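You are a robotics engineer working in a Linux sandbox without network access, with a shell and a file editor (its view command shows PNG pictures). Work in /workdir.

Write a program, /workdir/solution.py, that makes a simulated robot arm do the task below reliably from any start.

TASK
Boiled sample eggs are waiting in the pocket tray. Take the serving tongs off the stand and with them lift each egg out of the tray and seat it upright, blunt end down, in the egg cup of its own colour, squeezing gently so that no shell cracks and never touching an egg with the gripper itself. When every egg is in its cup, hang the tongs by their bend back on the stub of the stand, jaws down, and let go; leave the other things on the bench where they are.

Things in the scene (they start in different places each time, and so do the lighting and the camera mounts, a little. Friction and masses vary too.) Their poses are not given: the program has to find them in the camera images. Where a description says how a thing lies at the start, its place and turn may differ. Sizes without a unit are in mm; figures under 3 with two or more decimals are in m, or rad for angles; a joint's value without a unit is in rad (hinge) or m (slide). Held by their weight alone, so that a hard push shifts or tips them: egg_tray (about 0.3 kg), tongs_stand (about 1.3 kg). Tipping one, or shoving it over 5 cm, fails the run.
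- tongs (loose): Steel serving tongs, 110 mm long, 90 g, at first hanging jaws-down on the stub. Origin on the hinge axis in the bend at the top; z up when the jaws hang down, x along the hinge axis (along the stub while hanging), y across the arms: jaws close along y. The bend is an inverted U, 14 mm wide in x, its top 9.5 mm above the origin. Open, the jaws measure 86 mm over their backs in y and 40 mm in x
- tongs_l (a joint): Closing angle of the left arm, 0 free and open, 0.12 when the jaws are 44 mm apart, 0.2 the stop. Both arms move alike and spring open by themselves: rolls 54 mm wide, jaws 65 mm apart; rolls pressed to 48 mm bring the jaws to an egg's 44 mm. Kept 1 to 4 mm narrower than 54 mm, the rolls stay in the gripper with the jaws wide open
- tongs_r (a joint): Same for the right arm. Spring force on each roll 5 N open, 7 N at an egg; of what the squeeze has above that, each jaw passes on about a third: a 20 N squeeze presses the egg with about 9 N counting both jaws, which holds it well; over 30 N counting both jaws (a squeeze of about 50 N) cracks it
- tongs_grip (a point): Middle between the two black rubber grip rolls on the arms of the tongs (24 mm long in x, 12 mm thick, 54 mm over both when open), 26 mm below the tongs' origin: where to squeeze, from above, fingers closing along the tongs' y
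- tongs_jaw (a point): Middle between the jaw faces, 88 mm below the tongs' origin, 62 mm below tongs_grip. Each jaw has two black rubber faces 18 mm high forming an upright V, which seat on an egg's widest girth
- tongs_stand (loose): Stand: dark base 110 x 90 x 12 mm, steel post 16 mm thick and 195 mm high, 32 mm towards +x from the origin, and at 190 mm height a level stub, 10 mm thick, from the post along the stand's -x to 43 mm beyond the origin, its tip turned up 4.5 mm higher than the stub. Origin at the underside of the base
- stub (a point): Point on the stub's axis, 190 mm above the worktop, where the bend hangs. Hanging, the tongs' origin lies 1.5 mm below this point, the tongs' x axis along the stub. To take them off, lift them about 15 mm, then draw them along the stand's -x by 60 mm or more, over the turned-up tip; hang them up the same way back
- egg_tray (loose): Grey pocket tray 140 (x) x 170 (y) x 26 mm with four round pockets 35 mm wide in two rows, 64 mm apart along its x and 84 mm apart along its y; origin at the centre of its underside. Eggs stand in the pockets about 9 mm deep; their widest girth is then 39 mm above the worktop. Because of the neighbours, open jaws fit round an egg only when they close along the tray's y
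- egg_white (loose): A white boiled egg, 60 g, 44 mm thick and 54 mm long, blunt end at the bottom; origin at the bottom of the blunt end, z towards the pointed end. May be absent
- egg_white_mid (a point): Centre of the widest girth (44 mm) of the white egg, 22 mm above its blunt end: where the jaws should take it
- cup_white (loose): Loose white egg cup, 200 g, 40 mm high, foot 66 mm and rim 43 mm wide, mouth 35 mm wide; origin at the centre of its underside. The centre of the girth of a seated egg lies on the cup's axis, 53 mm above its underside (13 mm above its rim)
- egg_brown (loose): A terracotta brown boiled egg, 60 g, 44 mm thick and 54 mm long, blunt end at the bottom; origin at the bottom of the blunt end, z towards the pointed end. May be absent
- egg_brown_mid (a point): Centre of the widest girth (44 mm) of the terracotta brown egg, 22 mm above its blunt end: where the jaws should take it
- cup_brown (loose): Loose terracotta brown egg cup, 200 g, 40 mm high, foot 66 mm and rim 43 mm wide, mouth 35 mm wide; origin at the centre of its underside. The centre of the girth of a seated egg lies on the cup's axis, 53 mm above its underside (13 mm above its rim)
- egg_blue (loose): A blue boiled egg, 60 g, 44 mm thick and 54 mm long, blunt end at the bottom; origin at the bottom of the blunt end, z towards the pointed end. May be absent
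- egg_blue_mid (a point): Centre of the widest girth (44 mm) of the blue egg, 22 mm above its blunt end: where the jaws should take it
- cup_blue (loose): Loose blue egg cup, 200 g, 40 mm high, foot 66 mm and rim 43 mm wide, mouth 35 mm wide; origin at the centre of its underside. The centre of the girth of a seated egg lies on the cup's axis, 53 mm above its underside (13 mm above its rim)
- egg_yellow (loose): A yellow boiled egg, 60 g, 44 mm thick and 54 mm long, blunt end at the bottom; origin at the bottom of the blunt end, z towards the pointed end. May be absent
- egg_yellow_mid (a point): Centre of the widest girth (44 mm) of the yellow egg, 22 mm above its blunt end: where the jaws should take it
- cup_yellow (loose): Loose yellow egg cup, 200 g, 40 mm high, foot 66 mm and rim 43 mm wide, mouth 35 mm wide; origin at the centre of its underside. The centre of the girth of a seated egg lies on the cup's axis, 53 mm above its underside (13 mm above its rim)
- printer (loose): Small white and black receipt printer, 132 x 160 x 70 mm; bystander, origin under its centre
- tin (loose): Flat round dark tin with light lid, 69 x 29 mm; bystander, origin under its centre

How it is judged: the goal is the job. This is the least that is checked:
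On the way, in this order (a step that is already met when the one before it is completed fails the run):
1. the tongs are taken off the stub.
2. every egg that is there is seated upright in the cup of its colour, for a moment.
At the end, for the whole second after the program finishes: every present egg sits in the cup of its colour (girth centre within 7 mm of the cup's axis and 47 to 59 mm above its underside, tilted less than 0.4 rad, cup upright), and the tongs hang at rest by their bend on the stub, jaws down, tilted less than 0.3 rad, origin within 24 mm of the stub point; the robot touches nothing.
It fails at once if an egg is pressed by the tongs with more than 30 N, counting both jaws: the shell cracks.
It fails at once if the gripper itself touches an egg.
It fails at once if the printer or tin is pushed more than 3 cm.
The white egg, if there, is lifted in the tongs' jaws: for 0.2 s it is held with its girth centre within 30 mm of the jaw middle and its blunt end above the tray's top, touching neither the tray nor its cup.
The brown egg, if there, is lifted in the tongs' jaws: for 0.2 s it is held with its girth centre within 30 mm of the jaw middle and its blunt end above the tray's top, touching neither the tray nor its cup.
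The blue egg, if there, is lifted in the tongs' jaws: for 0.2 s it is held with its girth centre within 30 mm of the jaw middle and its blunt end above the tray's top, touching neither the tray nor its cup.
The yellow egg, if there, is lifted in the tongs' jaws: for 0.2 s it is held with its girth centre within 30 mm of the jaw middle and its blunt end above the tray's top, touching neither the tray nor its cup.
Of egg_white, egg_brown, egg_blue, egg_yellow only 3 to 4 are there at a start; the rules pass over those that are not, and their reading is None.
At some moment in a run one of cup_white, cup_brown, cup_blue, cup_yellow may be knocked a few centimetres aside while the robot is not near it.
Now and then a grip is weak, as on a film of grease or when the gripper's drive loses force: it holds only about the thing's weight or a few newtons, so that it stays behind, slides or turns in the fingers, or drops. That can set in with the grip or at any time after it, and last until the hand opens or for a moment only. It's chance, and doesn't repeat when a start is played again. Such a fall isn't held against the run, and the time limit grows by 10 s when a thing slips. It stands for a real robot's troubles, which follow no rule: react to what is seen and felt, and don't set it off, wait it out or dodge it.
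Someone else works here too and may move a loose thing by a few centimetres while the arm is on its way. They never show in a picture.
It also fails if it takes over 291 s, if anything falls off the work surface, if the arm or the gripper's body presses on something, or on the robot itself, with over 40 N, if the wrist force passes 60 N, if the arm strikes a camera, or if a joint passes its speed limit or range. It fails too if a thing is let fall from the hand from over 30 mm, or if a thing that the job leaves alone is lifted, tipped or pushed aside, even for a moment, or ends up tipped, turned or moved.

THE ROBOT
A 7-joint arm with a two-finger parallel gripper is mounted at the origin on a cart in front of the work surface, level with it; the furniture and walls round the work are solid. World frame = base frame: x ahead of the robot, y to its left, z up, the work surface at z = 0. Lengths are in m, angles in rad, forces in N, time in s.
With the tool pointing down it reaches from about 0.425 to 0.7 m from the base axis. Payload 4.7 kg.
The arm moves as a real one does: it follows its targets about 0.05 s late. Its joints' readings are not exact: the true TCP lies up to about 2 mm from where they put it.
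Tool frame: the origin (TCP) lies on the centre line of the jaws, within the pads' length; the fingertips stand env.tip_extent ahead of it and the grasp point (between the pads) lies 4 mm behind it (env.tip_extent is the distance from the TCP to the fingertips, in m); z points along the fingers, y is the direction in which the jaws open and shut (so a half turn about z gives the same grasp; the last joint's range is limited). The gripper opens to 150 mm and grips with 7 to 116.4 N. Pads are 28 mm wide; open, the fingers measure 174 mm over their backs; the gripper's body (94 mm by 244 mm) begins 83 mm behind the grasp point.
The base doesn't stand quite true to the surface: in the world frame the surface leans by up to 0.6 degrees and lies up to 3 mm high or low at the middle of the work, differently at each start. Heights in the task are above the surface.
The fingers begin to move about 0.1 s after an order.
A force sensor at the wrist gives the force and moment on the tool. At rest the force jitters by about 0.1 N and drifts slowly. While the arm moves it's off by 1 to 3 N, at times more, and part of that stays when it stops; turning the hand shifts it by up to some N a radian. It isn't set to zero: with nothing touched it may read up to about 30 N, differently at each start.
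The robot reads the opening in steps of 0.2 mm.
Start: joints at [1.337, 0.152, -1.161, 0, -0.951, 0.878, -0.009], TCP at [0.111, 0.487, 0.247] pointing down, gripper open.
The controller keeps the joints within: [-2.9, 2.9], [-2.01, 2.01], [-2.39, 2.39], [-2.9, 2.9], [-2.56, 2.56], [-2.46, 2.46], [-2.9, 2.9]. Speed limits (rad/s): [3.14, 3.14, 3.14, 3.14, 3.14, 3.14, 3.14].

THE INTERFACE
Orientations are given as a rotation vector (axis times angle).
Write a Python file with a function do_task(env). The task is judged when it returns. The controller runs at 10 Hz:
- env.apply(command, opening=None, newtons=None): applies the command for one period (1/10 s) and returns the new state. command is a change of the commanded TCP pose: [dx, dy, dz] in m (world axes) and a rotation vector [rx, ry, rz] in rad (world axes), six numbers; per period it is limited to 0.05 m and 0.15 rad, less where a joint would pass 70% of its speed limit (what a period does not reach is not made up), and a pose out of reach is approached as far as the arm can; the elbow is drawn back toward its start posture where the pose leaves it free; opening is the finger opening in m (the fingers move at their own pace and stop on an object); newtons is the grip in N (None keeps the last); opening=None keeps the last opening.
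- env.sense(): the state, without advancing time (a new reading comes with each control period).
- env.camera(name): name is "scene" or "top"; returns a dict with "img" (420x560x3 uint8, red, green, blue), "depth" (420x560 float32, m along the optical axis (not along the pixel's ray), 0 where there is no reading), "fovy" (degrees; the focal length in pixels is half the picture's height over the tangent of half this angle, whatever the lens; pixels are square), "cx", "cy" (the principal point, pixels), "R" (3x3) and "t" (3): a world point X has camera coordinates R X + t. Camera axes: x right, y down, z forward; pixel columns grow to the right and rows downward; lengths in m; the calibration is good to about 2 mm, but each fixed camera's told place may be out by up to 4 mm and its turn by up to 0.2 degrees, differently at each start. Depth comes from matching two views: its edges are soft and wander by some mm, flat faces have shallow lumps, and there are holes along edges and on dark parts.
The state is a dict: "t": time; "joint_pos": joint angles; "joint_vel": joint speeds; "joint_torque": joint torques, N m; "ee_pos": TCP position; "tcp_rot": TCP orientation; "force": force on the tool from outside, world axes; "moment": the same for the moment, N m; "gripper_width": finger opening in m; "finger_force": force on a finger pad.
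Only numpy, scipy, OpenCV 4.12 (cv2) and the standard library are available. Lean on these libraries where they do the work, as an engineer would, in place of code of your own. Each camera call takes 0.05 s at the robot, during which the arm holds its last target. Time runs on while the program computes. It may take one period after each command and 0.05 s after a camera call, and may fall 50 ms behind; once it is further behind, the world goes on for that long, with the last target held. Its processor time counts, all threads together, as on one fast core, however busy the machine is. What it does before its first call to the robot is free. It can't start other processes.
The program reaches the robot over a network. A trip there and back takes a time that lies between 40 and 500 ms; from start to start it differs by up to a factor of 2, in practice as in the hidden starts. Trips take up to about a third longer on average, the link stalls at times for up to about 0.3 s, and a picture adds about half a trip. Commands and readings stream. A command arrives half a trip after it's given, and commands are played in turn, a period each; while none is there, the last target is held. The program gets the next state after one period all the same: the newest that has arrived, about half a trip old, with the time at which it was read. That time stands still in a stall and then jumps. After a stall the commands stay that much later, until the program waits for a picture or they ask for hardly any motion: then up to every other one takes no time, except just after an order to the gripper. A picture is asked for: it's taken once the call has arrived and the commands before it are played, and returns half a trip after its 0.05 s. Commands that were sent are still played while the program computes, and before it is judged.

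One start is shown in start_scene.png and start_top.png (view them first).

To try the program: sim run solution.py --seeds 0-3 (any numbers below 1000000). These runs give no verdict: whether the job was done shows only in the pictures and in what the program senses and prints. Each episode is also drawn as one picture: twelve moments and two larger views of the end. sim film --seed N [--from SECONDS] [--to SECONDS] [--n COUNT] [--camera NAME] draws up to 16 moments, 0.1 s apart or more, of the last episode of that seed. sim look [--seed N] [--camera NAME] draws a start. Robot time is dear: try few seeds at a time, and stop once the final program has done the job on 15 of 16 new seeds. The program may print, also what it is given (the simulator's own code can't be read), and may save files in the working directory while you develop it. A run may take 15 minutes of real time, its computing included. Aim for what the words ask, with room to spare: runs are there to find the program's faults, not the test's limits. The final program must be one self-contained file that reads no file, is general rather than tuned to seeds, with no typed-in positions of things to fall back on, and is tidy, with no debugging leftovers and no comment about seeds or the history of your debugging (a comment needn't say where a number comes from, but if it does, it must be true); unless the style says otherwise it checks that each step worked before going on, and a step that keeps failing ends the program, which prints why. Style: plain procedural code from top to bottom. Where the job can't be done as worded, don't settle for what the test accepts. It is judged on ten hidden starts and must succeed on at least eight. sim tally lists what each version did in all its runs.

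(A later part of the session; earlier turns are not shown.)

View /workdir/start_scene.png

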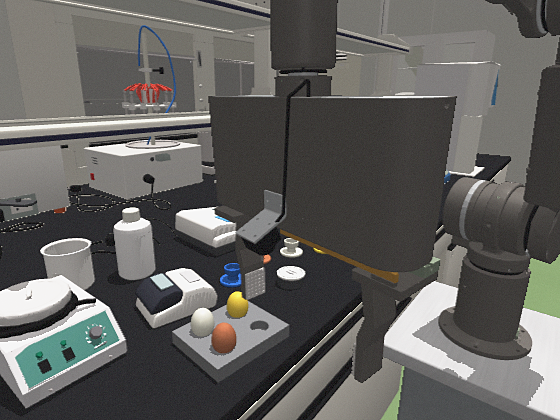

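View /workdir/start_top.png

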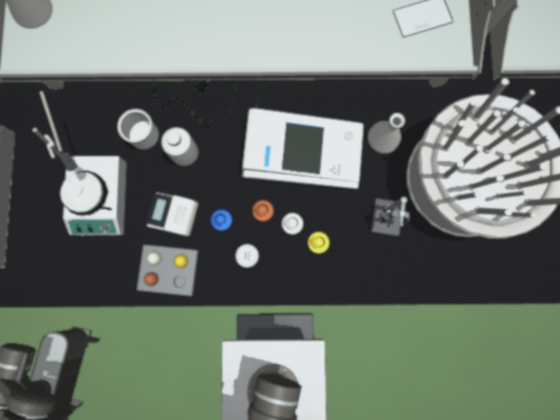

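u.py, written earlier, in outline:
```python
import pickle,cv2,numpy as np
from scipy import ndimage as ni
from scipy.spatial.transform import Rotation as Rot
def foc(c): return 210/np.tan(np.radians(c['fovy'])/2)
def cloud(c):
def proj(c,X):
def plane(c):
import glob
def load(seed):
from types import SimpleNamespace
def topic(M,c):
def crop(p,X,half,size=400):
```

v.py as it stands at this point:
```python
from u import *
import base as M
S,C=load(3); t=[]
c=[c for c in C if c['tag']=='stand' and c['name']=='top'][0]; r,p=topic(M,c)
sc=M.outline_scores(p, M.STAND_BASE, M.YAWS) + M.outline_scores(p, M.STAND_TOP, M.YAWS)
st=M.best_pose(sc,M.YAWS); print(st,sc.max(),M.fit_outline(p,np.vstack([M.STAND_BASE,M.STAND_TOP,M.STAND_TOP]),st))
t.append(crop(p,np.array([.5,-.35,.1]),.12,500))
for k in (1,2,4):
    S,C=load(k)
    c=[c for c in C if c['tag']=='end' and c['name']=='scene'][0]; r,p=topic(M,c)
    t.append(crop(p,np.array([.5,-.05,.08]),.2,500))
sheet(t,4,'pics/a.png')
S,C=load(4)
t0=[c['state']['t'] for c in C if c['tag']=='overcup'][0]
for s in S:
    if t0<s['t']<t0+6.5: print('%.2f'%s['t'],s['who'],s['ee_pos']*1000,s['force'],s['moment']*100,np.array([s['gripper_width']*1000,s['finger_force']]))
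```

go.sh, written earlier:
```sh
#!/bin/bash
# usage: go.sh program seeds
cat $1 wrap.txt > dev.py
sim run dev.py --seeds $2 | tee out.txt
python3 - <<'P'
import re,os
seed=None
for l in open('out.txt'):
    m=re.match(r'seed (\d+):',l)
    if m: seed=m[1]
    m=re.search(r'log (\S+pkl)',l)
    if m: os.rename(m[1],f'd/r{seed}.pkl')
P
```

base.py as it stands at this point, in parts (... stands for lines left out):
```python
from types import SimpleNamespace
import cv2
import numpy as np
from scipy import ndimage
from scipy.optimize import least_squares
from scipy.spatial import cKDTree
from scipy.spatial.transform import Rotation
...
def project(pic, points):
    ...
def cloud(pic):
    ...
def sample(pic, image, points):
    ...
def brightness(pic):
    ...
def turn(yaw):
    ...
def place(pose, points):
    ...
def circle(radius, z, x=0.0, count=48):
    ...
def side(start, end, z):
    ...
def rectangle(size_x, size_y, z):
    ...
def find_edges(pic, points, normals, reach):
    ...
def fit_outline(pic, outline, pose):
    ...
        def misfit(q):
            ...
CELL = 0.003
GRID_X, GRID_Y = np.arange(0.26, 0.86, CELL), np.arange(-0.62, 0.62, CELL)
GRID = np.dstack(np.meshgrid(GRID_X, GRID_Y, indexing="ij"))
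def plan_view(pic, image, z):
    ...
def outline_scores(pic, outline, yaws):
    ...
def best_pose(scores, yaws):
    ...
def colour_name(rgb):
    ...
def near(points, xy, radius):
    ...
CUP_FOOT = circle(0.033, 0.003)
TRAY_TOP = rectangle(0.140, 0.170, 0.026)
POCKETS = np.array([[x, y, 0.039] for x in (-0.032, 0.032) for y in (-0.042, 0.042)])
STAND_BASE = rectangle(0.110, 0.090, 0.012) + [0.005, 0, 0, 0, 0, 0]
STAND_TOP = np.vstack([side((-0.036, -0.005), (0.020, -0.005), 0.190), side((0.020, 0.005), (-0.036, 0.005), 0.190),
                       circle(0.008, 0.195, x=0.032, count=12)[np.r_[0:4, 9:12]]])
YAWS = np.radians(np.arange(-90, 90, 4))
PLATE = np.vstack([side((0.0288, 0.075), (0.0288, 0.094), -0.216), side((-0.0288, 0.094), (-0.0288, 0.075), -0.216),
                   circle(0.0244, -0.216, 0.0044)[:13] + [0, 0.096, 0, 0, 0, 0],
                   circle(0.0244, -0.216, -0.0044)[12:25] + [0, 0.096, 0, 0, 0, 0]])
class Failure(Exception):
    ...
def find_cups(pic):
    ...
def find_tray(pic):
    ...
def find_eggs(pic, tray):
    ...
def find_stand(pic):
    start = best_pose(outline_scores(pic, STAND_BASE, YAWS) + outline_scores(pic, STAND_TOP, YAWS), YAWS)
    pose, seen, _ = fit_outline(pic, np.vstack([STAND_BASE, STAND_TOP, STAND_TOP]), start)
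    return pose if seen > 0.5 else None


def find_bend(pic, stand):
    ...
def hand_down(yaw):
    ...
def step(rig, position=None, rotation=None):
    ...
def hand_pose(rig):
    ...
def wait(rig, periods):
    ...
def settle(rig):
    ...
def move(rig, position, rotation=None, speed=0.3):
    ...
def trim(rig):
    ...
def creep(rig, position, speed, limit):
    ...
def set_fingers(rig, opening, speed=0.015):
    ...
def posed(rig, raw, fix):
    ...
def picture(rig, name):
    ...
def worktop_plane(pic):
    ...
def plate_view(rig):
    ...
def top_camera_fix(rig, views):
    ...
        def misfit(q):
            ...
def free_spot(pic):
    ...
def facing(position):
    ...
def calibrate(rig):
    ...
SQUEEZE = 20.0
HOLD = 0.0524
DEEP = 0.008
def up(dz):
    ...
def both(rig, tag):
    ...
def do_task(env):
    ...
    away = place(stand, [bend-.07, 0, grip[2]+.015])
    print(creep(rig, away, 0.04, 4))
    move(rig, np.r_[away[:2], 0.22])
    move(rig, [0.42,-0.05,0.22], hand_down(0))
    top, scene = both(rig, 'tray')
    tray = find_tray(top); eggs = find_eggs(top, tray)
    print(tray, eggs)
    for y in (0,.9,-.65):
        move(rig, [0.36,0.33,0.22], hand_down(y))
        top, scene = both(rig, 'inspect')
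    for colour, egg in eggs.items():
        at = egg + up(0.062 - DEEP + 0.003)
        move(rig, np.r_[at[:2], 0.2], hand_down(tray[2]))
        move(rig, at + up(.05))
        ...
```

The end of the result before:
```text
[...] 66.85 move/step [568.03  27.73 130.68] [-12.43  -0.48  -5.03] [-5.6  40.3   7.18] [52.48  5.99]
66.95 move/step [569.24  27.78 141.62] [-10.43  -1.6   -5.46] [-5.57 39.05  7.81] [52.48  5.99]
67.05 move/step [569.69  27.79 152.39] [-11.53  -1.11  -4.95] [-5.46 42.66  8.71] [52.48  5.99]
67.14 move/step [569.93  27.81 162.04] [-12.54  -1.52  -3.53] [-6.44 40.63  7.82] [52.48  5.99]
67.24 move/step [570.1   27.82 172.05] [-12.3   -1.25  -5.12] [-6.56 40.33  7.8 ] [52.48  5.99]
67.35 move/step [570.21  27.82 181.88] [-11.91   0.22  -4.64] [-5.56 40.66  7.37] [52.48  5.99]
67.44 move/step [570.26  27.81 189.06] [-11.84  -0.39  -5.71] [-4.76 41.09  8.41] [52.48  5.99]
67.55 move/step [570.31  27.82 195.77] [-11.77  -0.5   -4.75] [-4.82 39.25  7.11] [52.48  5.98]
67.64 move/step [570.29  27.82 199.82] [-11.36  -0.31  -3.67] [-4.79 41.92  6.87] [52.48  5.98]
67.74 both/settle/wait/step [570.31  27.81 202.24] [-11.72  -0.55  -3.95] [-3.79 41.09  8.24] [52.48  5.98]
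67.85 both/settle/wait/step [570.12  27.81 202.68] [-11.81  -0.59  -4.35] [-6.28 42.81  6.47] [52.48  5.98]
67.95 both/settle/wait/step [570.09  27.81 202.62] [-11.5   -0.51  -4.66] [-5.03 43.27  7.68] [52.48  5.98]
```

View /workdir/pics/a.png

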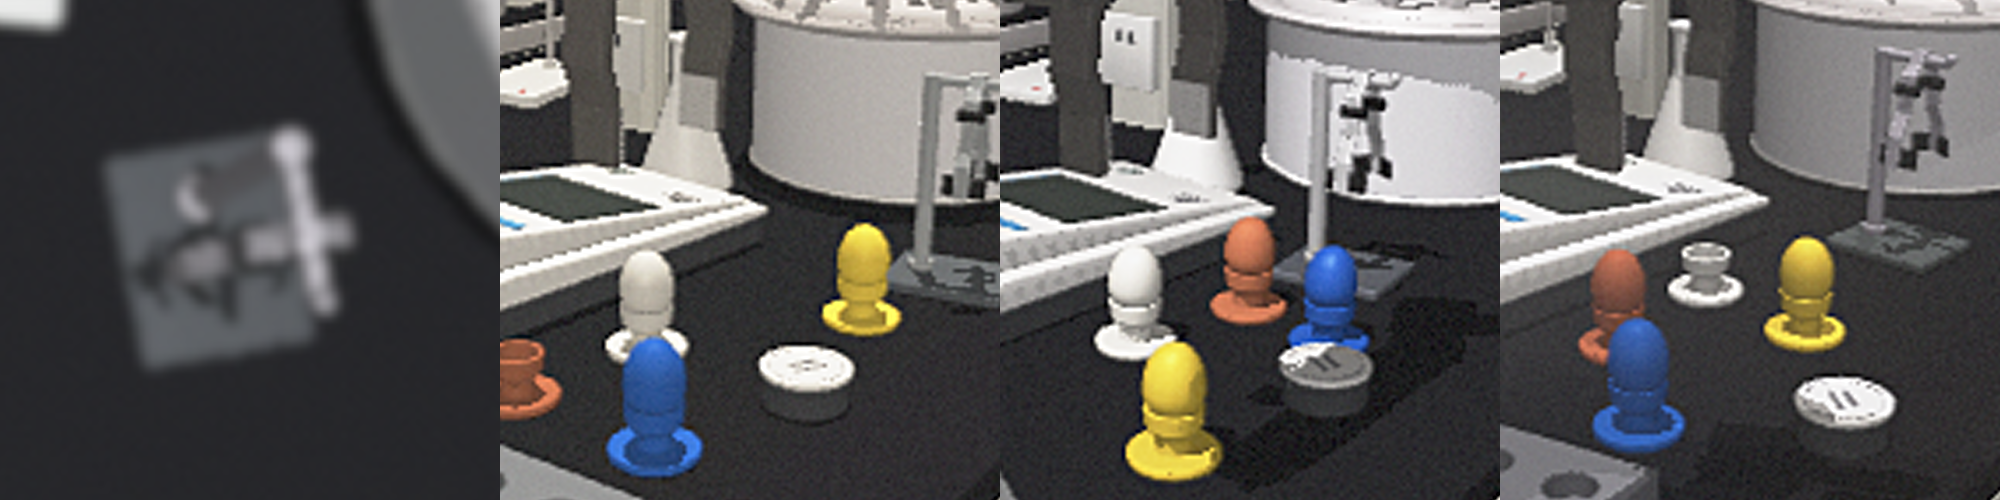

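```bash
cd /workdir; cat > v.py <<'E'
from u import *
import base as M
t=[]
for k in (1,4):
  S,C=load(k)
  cs=[c for c in C if c['name']=='scene' and c['tag'] in('inspect','held')][:4]
  a=[];b=[]
  for c in cs:
    r,p=topic(M,c); r.state=c['state']; pos,rot=M.hand_pose(r)
    a.append(crop(p,pos-[0,0,.02],.075,480))
    P=rot.inv().apply(M.cloud(p).reshape(-1,3)-pos); m=(abs(P)<[.06,.06,.09]).all(1); col=p['img'].reshape(-1,3)[m][:,::-1]; P=P[m]
    im=np.full((480,480,3),(120,60,120),'u1')
    for q,cc in zip(P,col):
        for u in (120+q[0]*2500,360+q[1]*2500): cv2.circle(im,(int(u),int(200+q[2]*2500)),2,tuple(int(x) for x in cc),-1)
    for z in range(-60,100,20): cv2.line(im,(235,200+int(z*2.5)),(245,200+int(z*2.5)),(0,255,0))
    cv2.line(im,(120,0),(120,480),(0,255,0));cv2.line(im,(360,0),(360,480),(0,255,0));cv2.line(im,(0,200),(480,200),(0,255,0))
    b.append(im)
  t+=a+b
sheet(t,4,'pics/a.png')
E
python3 v.py
```

View /workdir/pics/a.png

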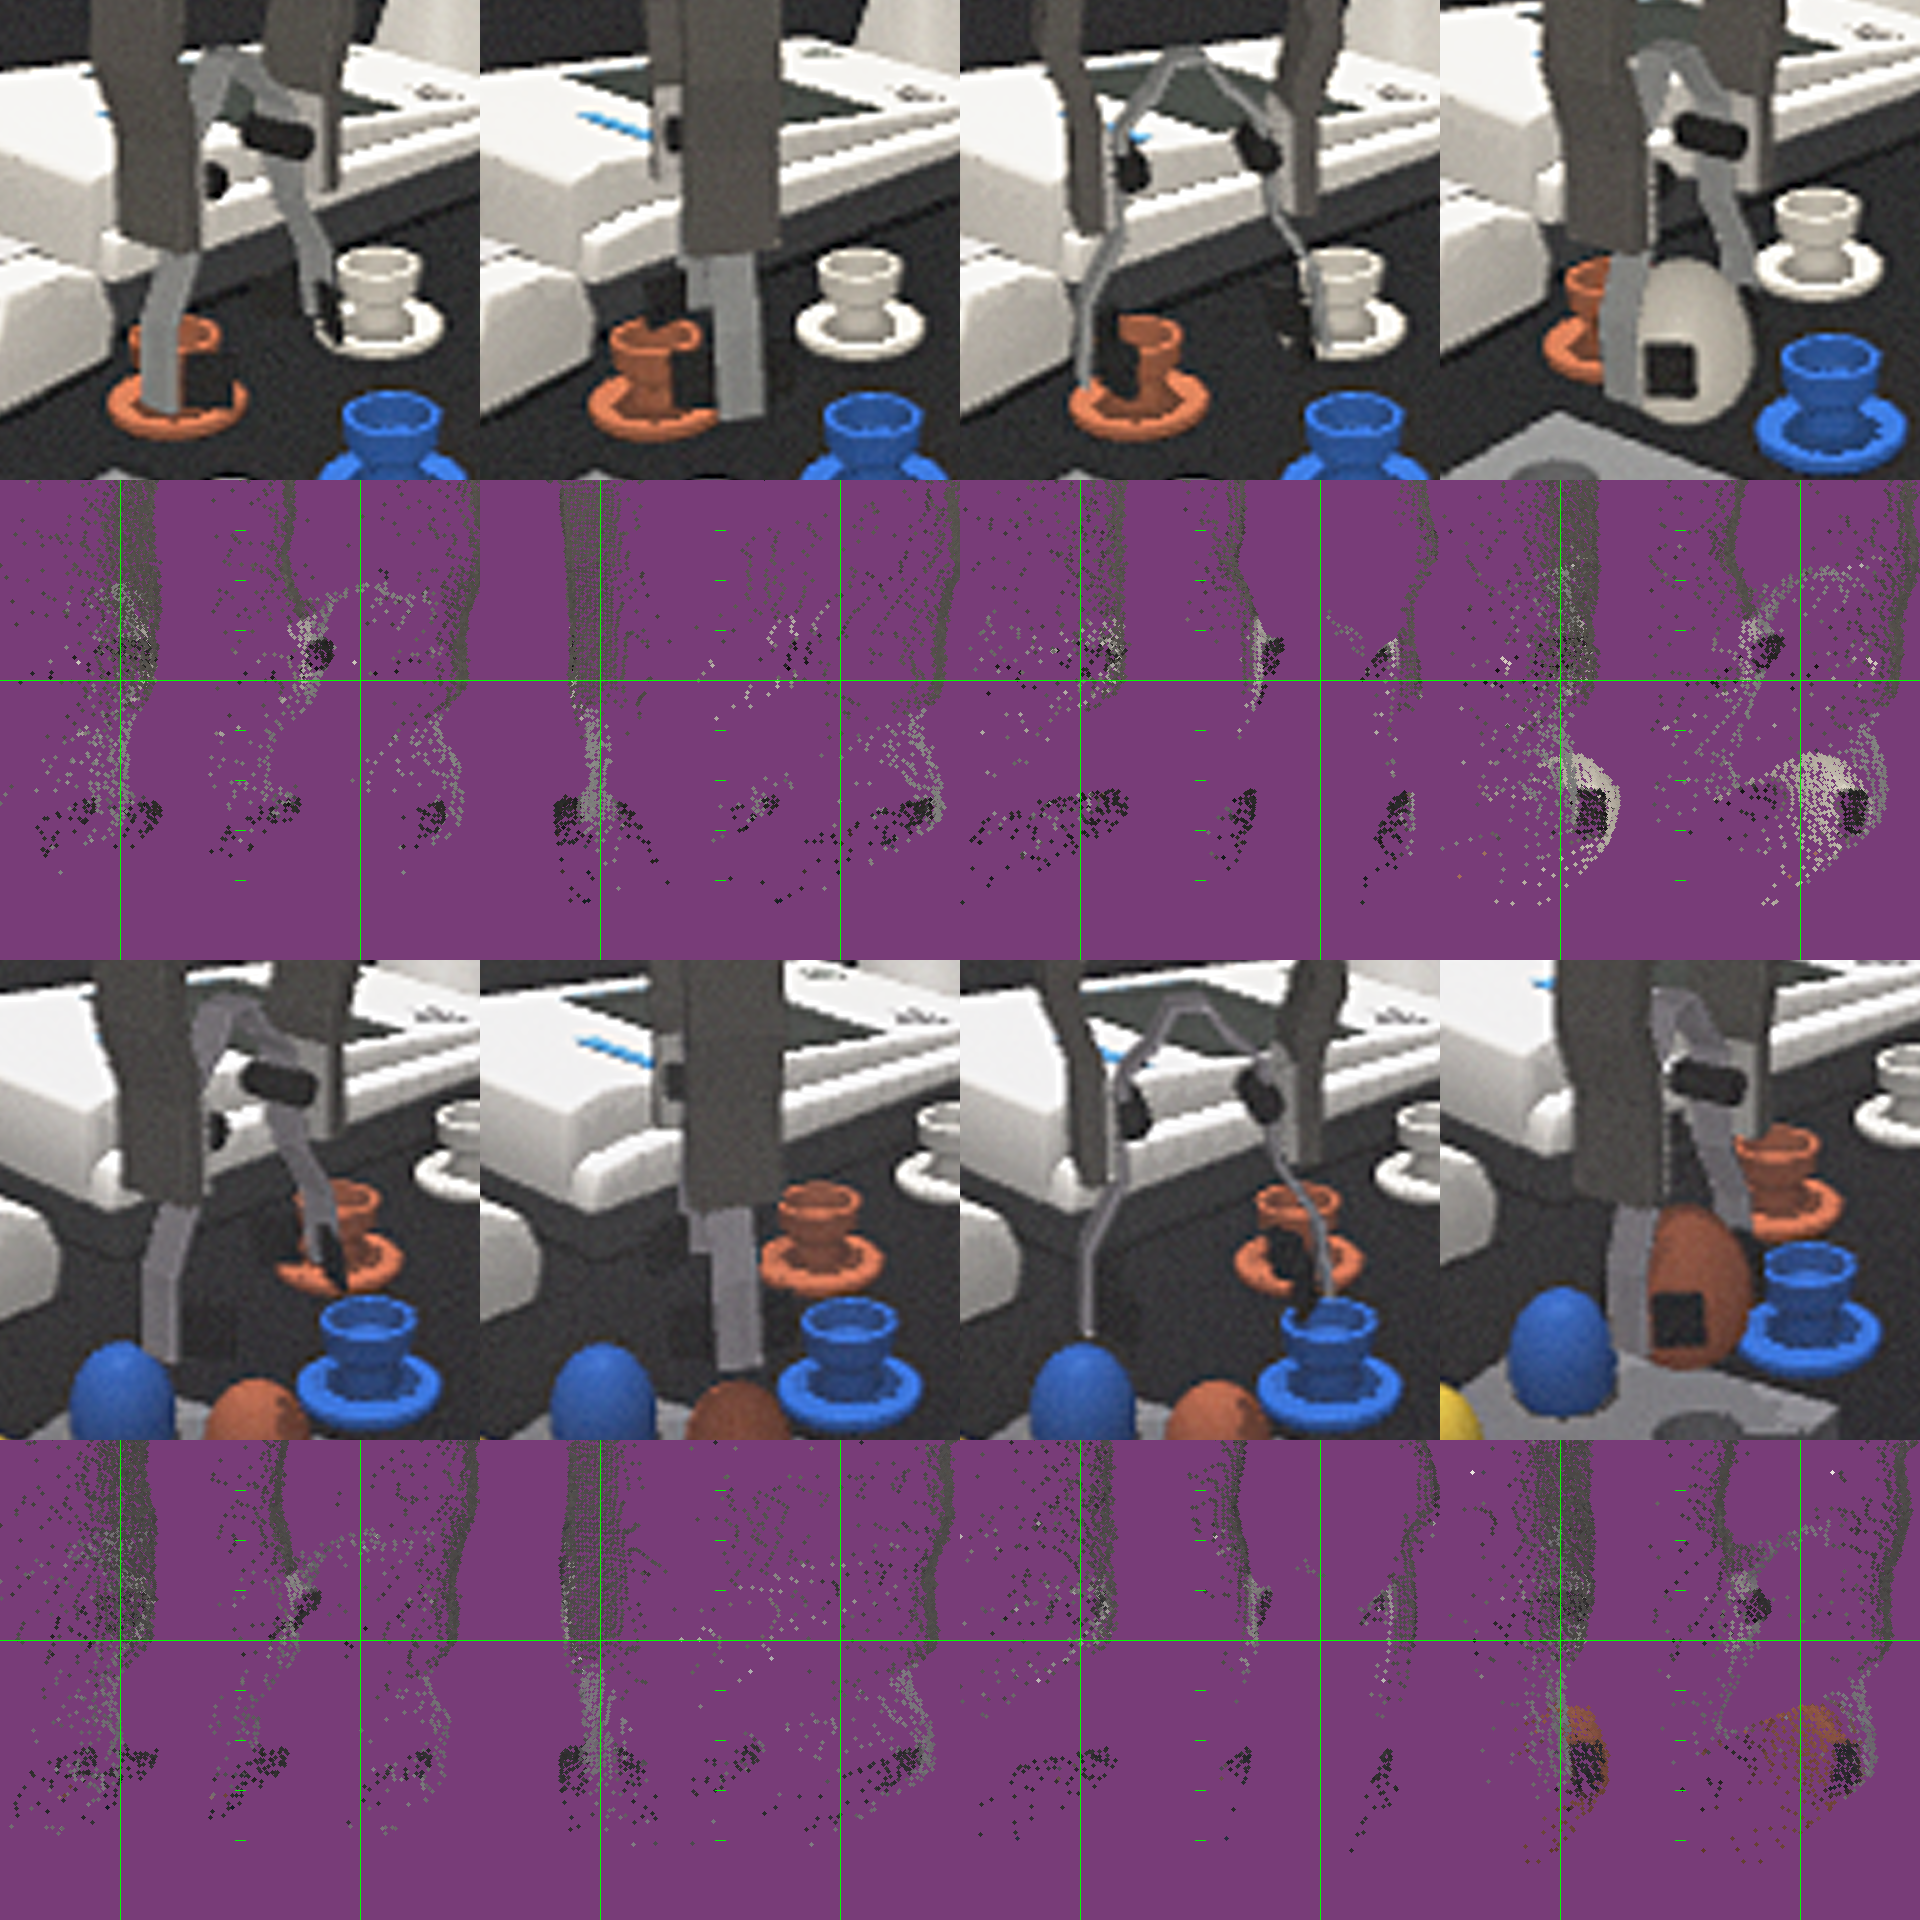

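```bash
cd /workdir; python3 - <<'E'
s=open('base.py').read()
s=s.replace('''    start = best_pose(outline_scores(pic, STAND_BASE, YAWS) + outline_scores(pic, STAND_TOP, YAWS), YAWS)
''','''    heights = np.nan_to_num(cloud(pic)[..., 2]).astype(np.float32)
    high = ndimage.uniform_filter(np.float32(np.abs(plan_view(pic, heights, 0.19) - 0.16) < 0.05), 30)
    low = ndimage.uniform_filter(np.float32(plan_view(pic, heights, 0.012) < 0.025), 30)
    scores = outline_scores(pic, STAND_BASE, YAWS) + outline_scores(pic, STAND_TOP, YAWS)
    start = best_pose(scores * ((high > 0.005) & (low > 0.3)), YAWS)
''')
s=s.replace("for y in (0,.9,-.65):","for y in (0,):")
open('base.py','w').write(s)
E
./go.sh base.py 5-10 | grep -v -E "^    (True|log|spot|\{)"
```

```text
seed 5: ran (130.05 s, 2.27 s of it while the program computed)
  peaks (forces smoothed over 0.04 s; joint_speed as a share of its limit): {'wrist_N': 15.88, 'joint_speed': 0.56}; upsets: ['cup_yellow knocked at 52.7 s']
  printed:
    fix [ 1.2325 -6.0825  3.5487 -3.9627 -1.5065  1.4193] 132 134
    touch [ 0.4204 -0.0932 -0.0018] [ 0.4196 -0.0938 -0.0036] [-0.6515  7.9306]
    stand [ 0.4039 -0.368   0.0031] -0.007226601416478986
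    grip [ 0.7334 -0.2465 -0.9378] 0.052479000000000005 6.0207562206778675
    [0.3998 0.4024 0.3967] {'blue': array([0.3865, 0.3513, 0.039 ]), 'brown': array([0.354 , 0.4287, 0.039 ]), 'white': array([0.4131, 0.4535, 0.039 ])}
    blue True
    egg [-0.1975  0.5608  0.7131] 0.047736 20.000159740447998
    seat [-0.0837 -0.5736  4.608 ]
    brown True
    egg [-0.1993  0.1432 -0.2516] 0.047736 19.999912083148956
    seat [-0.5976 -0.6177  3.9055]
    white True
    egg [-0.0852  0.4669  0.3708] 0.047736 19.999885261058807
    seat [-0.4908 -0.7176  4.4917]
    [ 0.4038 -0.368   0.0021]
    False [0.1536 0.2363 8.2454]
seed 6: ran (129.32 s, 2.26 s of it while the program computed)
  peaks (forces smoothed over 0.04 s; joint_speed as a share of its limit): {'wrist_N': 19.49, 'joint_speed': 0.43}; upsets: ['cup_white knocked at 18.6 s']
  printed:
    fix [ 0.4972 -1.1861 -1.0392 -1.0635 -1.349   5.0626] 123 124
    touch [0.4202 0.0944 0.0032] [0.4196 0.0938 0.0012] [-4.9325  0.1917]
    stand [ 0.4574 -0.2422  0.2475] -0.007044265433068071
    grip [ 0.1777  0.067  -1.5019] 0.052479000000000005 6.313295233304288
    [ 0.5575  0.2285 -0.0396] {'white': array([0.5272, 0.2718, 0.039 ]), 'blue': array([0.5878, 0.1853, 0.039 ]), 'brown': array([0.5911, 0.2692, 0.039 ])}
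    white True
    egg [-0.7968  1.4831  0.0227] 0.047277 20.00001847743988
    seat [-0.9514  0.0454  2.0899]
    blue True
    egg [-0.0885  1.9357  0.9906] 0.047277 19.99990224838257
    seat [ 0.5746 -0.204   2.5362]
    brown True
    egg [ 0.5264 -0.1447  0.9961] 0.047277 20.000009536743164
    seat [0.0901 0.6748 2.4589]
    [ 0.458  -0.2422  0.2506]
    False [-0.6166  0.253  -1.2359]
seed 7: ran (130.57 s, 2.31 s of it while the program computed)
  peaks (forces smoothed over 0.04 s; joint_speed as a share of its limit): {'wrist_N': 17.05, 'joint_speed': 0.55}; upsets: ['cup_brown knocked at 28.4 s']
  printed:
    fix [ 4.5846 -1.1232 -0.4705 -0.0617 -5.0739  3.2846] 128 128
    touch [ 0.4306 -0.0085  0.0007] [ 0.4299 -0.0086  0.0045] [9.2007 9.3392]
    stand [ 0.4647 -0.2234  0.0918] -0.006343575088827419
    grip [-0.595   0.2681 -1.5238] 0.052479000000000005 6.305365562438965
    [ 0.5127  0.2706 -0.2691] {'white': array([0.4707, 0.2386, 0.039 ]), 'yellow': array([0.493 , 0.3196, 0.039 ]), 'blue': array([0.5547, 0.3026, 0.039 ])}
    white True
    egg [1.0146 0.7356 0.2613] 0.047277 20.000244677066803
    seat [ 0.1544 -0.128   2.6992]
    yellow True
    egg [-0.2865 -0.3552  0.8853] 0.047583 20.00002831220627
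    seat [-1.3568 -2.7253  3.8462]
    blue True
    egg [-0.0391  0.0702  0.7264] 0.047277 19.999972879886627
    seat [0.2762 0.7456 2.5995]
    [ 0.4884 -0.2543 -0.7451]
    False [-0.5747 -0.6901 -1.15  ]
seed 8: ran (153.6 s, 2.51 s of it while the program computed)
  peaks (forces smoothed over 0.04 s; joint_speed as a share of its limit): {'wrist_N': 15.04, 'joint_speed': 0.48}; upsets: ['cup_white was moved 16 mm at 10.3 s', 'cup_yellow knocked at 14.6 s']
  printed:
    fix [-0.2942  0.4758 -0.3508  0.8343  0.5136  1.8114] 147 147
    touch [ 0.4    -0.1591  0.0001] [ 0.3993 -0.1595 -0.0039] [-2.5264 -1.1389]
    stand [ 0.4922 -0.3824 -0.0712] -0.006079371464417409
    grip [ 0.1347  0.1543 -0.7724] 0.052479000000000005 6.300708130002022
    [0.3994 0.2874 0.5157] {'brown': array([0.3922, 0.2351, 0.039 ]), 'yellow': array([0.3508, 0.3082, 0.039 ]), 'white': array([0.4479, 0.2666, 0.039 ]), 'blue': array([0.4065, 0.3397, 0.039 ])}
    brown True
    egg [0.5056 1.0604 0.5496] 0.047124 20.000098943710327
    seat [-0.1166 -0.0893  2.7434]
    yellow True
    egg [-0.7771  1.3255  1.7307] 0.047277 19.999923706054688
    seat [0.6215 0.5605 2.2499]
    white True
    egg [-0.2413 -0.2886  0.0036] 0.047583 19.999659061431885
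    seat [0.1832 0.1192 4.0466]
    blue True
    egg [-0.5717  0.5189  0.0899] 0.047277 19.999980032444
    seat [-0.9135  0.3206  3.8904]
    [ 0.4922 -0.3825 -0.068 ]
    False [-0.3829  0.6972 -0.625 ]
seed 9: ran (152.1 s, 2.37 s of it while the program computed)
  peaks (forces smoothed over 0.04 s; joint_speed as a share of its limit): {'wrist_N': 16.12, 'joint_speed': 0.47}; upsets: ['cup_white was moved 22 mm at 10.6 s', 'cup_yellow knocked at 36.8 s']
  printed:
    fix [-4.8646 -3.342   1.3004 -0.1981 -0.7842  1.0008] 125 134
    touch [ 0.4502 -0.0084 -0.0004] [ 0.4499 -0.009   0.0042] [-6.0104 -2.8042]
    stand [ 0.4481 -0.2873  0.1642] -0.006756720374043324
    grip [-0.5388 -0.1358 -1.264 ] 0.052479000000000005 5.936070048774127
    [0.489  0.2344 0.3654] {'yellow': array([0.4741, 0.1837, 0.039 ]), 'brown': array([0.4441, 0.2622, 0.039 ]), 'blue': array([0.5338, 0.2066, 0.039 ]), 'white': array([0.5038, 0.285 , 0.039 ])}
    yellow True
    egg [-0.2812  2.2168  0.4208] 0.047277 19.999929070472717
    seat [0.2194 0.3028 3.2861]
    brown True
    egg [-1.5859  1.1562  0.6649] 0.047277 19.999841451644897
    seat [0.26   0.5672 3.4215]
    blue True
    egg [ 0.1554 -0.1317 -0.4533] 0.04743 20.000020265579224
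    seat [0.004  0.1516 4.766 ]
    white True
    egg [-0.8484  1.1893 -0.3652] 0.047277 19.999838769435883
    seat [-0.9346  0.0625  4.2237]
    [ 0.4484 -0.2872  0.1662]
    False [-0.2606  0.4439 -0.8493]
seed 10: ran (132.14 s, 2.23 s of it while the program computed)
  peaks (forces smoothed over 0.04 s; joint_speed as a share of its limit): {'wrist_N': 13.25, 'joint_speed': 0.47}; upsets: ['cup_brown knocked at 17.7 s']
  printed:
    fix [ 1.1604 -1.4446  1.8731  0.5759 -1.7155  1.1381] 142 146
    touch [ 0.4704 -0.009   0.0018] [ 0.4699 -0.0094 -0.0045] [-7.1044  6.4523]
    stand [ 0.4856 -0.2986 -0.018 ] -0.006363329159027153
    grip [ 0.1255 -0.0262 -0.6942] 0.052479000000000005 6.312549412250519
    [ 0.4047  0.3501 -0.1572] {'yellow': array([0.3797, 0.3966, 0.039 ]), 'white': array([0.4297, 0.3036, 0.039 ]), 'blue': array([0.4429, 0.3865, 0.039 ])}
    yellow True
    egg [-0.0763 -0.1759 -0.5475] 0.047889 19.990038528630976
    seat [-0.0358  0.1336  4.2857]
    white True
    egg [-0.2767  0.0639 -0.2753] 0.04743 19.991187119157985
    seat [-0.5426  0.5982  4.1774]
    blue True
    egg [-0.2088 -0.8491 -0.0259] 0.047583 19.990666901576333
    seat [0.8166 0.9205 2.9464]
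    [ 0.4854 -0.299  -0.0187]
    False [ 0.2387  0.6042 -1.3539]
seed 5 drawn, picture: /workdir/pics/film_24_5.png
seed 6 drawn, picture: /workdir/pics/film_24_6.png
seed 7 drawn, picture: /workdir/pics/film_24_7.png
seed 8 drawn, picture: /workdir/pics/film_24_8.png
seed 9 drawn, picture: /workdir/pics/film_24_9.png
seed 10 drawn, picture: /workdir/pics/film_24_10.png
6 run
```

View /workdir/pics/film_24_7.png

```bash
cd /workdir; cat > v.py <<'E'
from u import *
import base as M
t=[]
for k in range(5,11):
    S,C=load(k)
    c=[c for c in C if c['tag']=='end' and c['name']=='scene'][0]; r,p=topic(M,c)
    t.append(crop(p,np.array([.5,-.05,.08]),.22,600))
    print(k,[(c['tag'],np.round(M.find_stand(topic(M,c)[1]),4).tolist() if M.find_stand(topic(M,c)[1]) is not None else None) for c in C if c['name']=='top' and c['tag'] in('held','end')])
    if k==7: print([M.find_cups(topic(M,c)[1]) for c in C if c['name']=='top' and c['tag'] in('held',)])
sheet(t,3,'pics/a.png')
S,C=load(5)
t0=[c['state']['t'] for c in C if c['tag']=='away'][0]
for s in S:
    if t0+2.5<s['t']<t0+6: print('%.2f'%s['t'],s['who'],s['ee_pos']*1000,s['force'],s['moment']*100,np.array([s['gripper_width']*1000,s['finger_force']]))
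E
python3 v.py
```

View /workdir/pics/a.png

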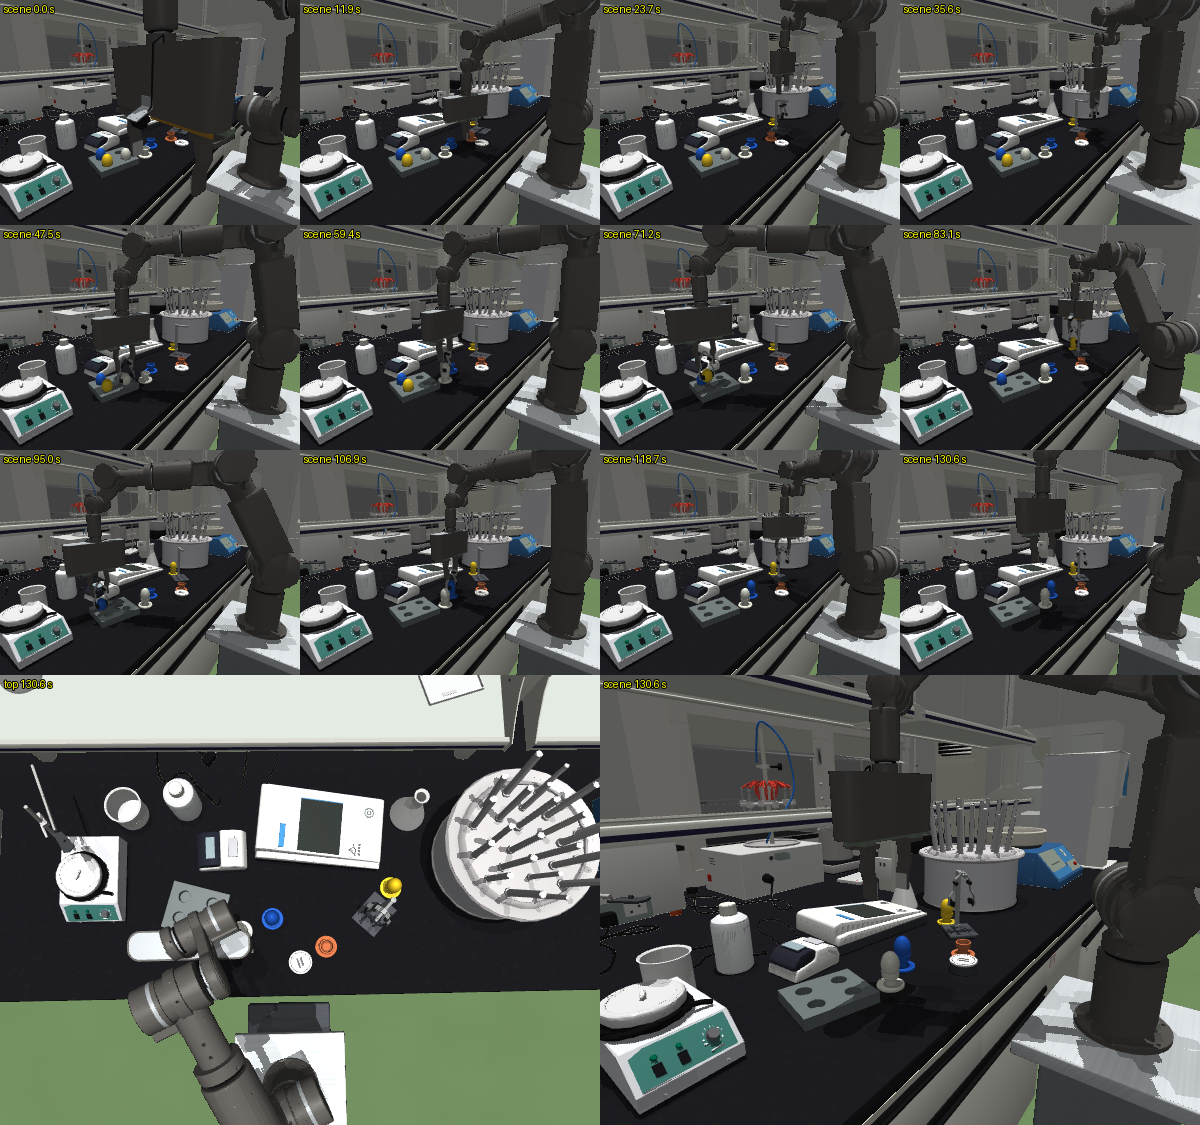

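```text
5 [('held', [0.4037, -0.368, 0.0031]), ('held', [0.4037, -0.368, 0.0039]), ('held', [0.4038, -0.368, 0.004]), ('end', [0.4039, -0.3681, 0.0049])]
6 [('held', [0.4579, -0.2422, 0.2505]), ('held', [0.458, -0.2422, 0.2499]), ('held', [0.458, -0.2422, 0.2505]), ('end', [0.4573, -0.2424, 0.2508])]
7 [('held', [0.4648, -0.2238, 0.1002]), ('held', [0.4648, -0.2238, 0.0988]), ('held', [0.4884, -0.2543, -0.744]), ('end', [0.4885, -0.2542, -0.742])]
[{'brown': array([ 0.4 , -0.11,  0.  ]), 'white': array([ 0.45,  0.14, -0.  ]), 'blue': array([ 0.48,  0.05, -0.  ]), 'yellow': array([ 0.57, -0.31,  0.  ])}, {'brown': array([ 0.4 , -0.11, -0.  ]), 'white': array([0.45, 0.14, 0.  ]), 'blue': array([0.48, 0.05, 0.  ]), 'yellow': array([ 0.57, -0.31, -0.  ])}, {'brown': array([ 0.4 , -0.11, -0.  ]), 'white': array([ 0.45,  0.14, -0.  ]), 'blue': array([ 0.48,  0.05, -0.  ]), 'yellow': array([ 0.57, -0.31, -0.  ])}]
8 [('held', [0.4922, -0.3825, -0.0666]), ('held', [0.4923, -0.3825, -0.0661]), ('held', [0.4923, -0.3825, -0.0679]), ('held', [0.4922, -0.3825, -0.0667]), ('end', [0.4922, -0.3824, -0.0703])]
9 [('held', [0.4484, -0.2872, 0.1656]), ('held', [0.4483, -0.2872, 0.1657]), ('held', [0.4483, -0.2872, 0.1654]), ('held', [0.4484, -0.2872, 0.166]), ('end', [0.4481, -0.2873, 0.1634])]
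10 [('held', [0.4854, -0.299, -0.0192]), ('held', [0.4854, -0.299, -0.02]), ('held', [0.4854, -0.299, -0.0201]), ('end', [0.4855, -0.299, -0.0173])]
119.24 creep/step [ 384.96 -369.02  165.45] [  2.23 -12.45  -3.6 ] [-70.98  -4.89 -21.44] [52.48  6.06]
119.33 creep/step [ 387.63 -369.02  165.45] [  2.33 -12.24  -3.62] [-68.66  -5.3  -22.04] [52.48  6.06]
119.44 creep/step [ 390.79 -369.02  165.44] [  2.61 -11.72  -3.81] [-67.86  -3.96 -21.6 ] [52.48  6.06]
119.53 creep/step [ 393.45 -369.02  165.44] [  2.43 -12.33  -3.49] [-69.55  -5.48 -21.36] [52.48  6.06]
119.64 creep/step [ 396.62 -369.04  165.42] [  2.34 -12.05  -2.97] [-68.29  -4.93 -21.73] [52.48  6.06]
119.73 creep/step [ 398.71 -368.72  165.37] [  2.96 -13.11  -3.8 ] [-72.21  -7.54 -22.85] [52.48  6.06]
119.84 creep/step [ 399.62 -367.03  165.36] [  2.17 -12.21  -3.81] [-69.08  -7.22 -21.03] [52.48  6.06]
119.93 creep/settle/wait/step [ 400.56 -365.85  165.46] [  3.28 -11.64  -3.81] [-68.    -8.97 -23.44] [52.48  6.07]
120.04 creep/settle/wait/step [ 399.69 -366.53  165.41] [  2.48 -12.87  -3.66] [-69.38  -6.13 -21.95] [52.48  6.06]
120.14 creep/settle/wait/step [ 398.79 -367.42  165.39] [  2.23 -12.65  -3.48] [-69.32  -5.99 -20.66] [52.48  6.06]
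120.24 creep/settle/step [ 398.02 -368.25  165.44] [  2.28 -12.4   -3.76] [-70.15  -4.58 -21.83] [52.48  6.06]
120.34 creep/settle/step [ 397.46 -368.78  165.4 ] [  2.32 -12.77  -3.87] [-67.24  -1.53 -22.35] [52.48  6.06]
120.44 creep/settle/step [ 397.17 -369.09  165.4 ] [  1.99 -12.33  -3.72] [-67.16  -2.47 -21.31] [52.48  6.06]
120.53 creep/step [ 397.06 -369.24  165.43] [  2.27 -12.35  -3.63] [-67.97  -3.82 -21.01] [52.48  6.06]
120.64 creep/step [ 397.   -369.28  165.41] [  2.13 -12.19  -3.85] [-66.28  -2.45 -21.53] [52.48  6.06]
120.73 creep/step [ 397.   -369.28  165.41] [  2.14 -12.36  -4.03] [-67.22  -3.04 -21.64] [52.48  6.06]
120.84 creep/step [ 397.03 -369.31  165.42] [  1.88 -11.87  -3.8 ] [-64.32  -0.72 -21.33] [52.48  6.06]
120.94 creep/step [ 397.69 -369.94  165.41] [  1.79 -12.41  -3.82] [-68.66  -3.89 -22.1 ] [52.48  6.06]
121.04 creep/step [ 397.95 -370.19  164.78] [  2.41 -12.35  -2.9 ] [-68.27  -6.39 -21.36] [52.48  6.06]
121.14 creep/step [ 397.16 -369.43  162.6 ] [  2.21 -12.68  -3.65] [-71.21  -6.71 -21.63] [52.48  6.06]
121.24 creep/step [ 396.91 -369.19  161.01] [  2.67 -12.39  -3.32] [-71.    -7.15 -21.55] [52.48  6.06]
121.34 creep/step [ 396.88 -369.16  159.85] [  2.46 -12.13  -3.25] [-68.86  -4.01 -20.56] [52.48  6.06]
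121.44 creep/step [ 396.79 -369.08  158.83] [  2.92 -12.35  -2.93] [-69.37  -4.57 -21.42] [52.48  6.06]
121.54 set_fingers/step [ 396.76 -369.06  157.95] [  2.55 -12.46  -3.32] [-70.58  -4.7  -22.39] [52.48  6.06]
121.63 set_fingers/step [ 396.7  -368.99  157.73] [  2.2  -12.08  -3.15] [-70.12  -3.87 -22.02] [53.09  5.09]
121.74 set_fingers/step [ 396.74 -369.03  157.72] [  1.93 -12.38  -3.26] [-69.24  -4.06 -23.07] [54.32  0.11]
121.84 set_fingers/step [ 396.84 -369.12  157.89] [  2.5  -12.29  -2.38] [-69.35  -6.09 -21.92] [55.54  0.  ]
121.94 set_fingers/step [ 396.83 -369.11  157.87] [  2.71 -12.41  -2.13] [-68.67  -5.96 -21.55] [56.76  0.05]
122.04 set_fingers/step [ 396.76 -369.05  157.76] [  2.46 -12.22  -2.81] [-67.95  -4.95 -21.46] [57.99  0.  ]
122.13 set_fingers/wait/step [ 396.83 -369.13  157.89] [  2.52 -12.48  -2.23] [-69.42  -6.37 -20.85] [59.21  0.  ]
122.22 set_fingers/wait/step [ 396.79 -369.08  157.82] [  2.7  -12.08  -2.35] [-68.25  -6.55 -22.33] [59.82  0.  ]
122.33 set_fingers/wait/step [ 396.78 -369.07  157.8 ] [  2.32 -12.33  -2.69] [-67.43  -6.13 -20.92] [59.98  0.  ]
122.43 set_fingers/wait/step [ 396.82 -369.11  157.87] [  2.65 -12.29  -2.48] [-68.8   -7.85 -20.65] [59.98  0.  ]
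122.54 set_fingers/wait/step [ 396.82 -369.11  157.85] [  2.8  -12.17  -2.43] [-68.52  -7.49 -19.93] [59.98  0.  ]
122.64 set_fingers/step [ 396.78 -369.08  157.8 ] [  2.61 -12.29  -2.75] [-68.6   -7.3  -21.06] [59.98  0.  ]
```

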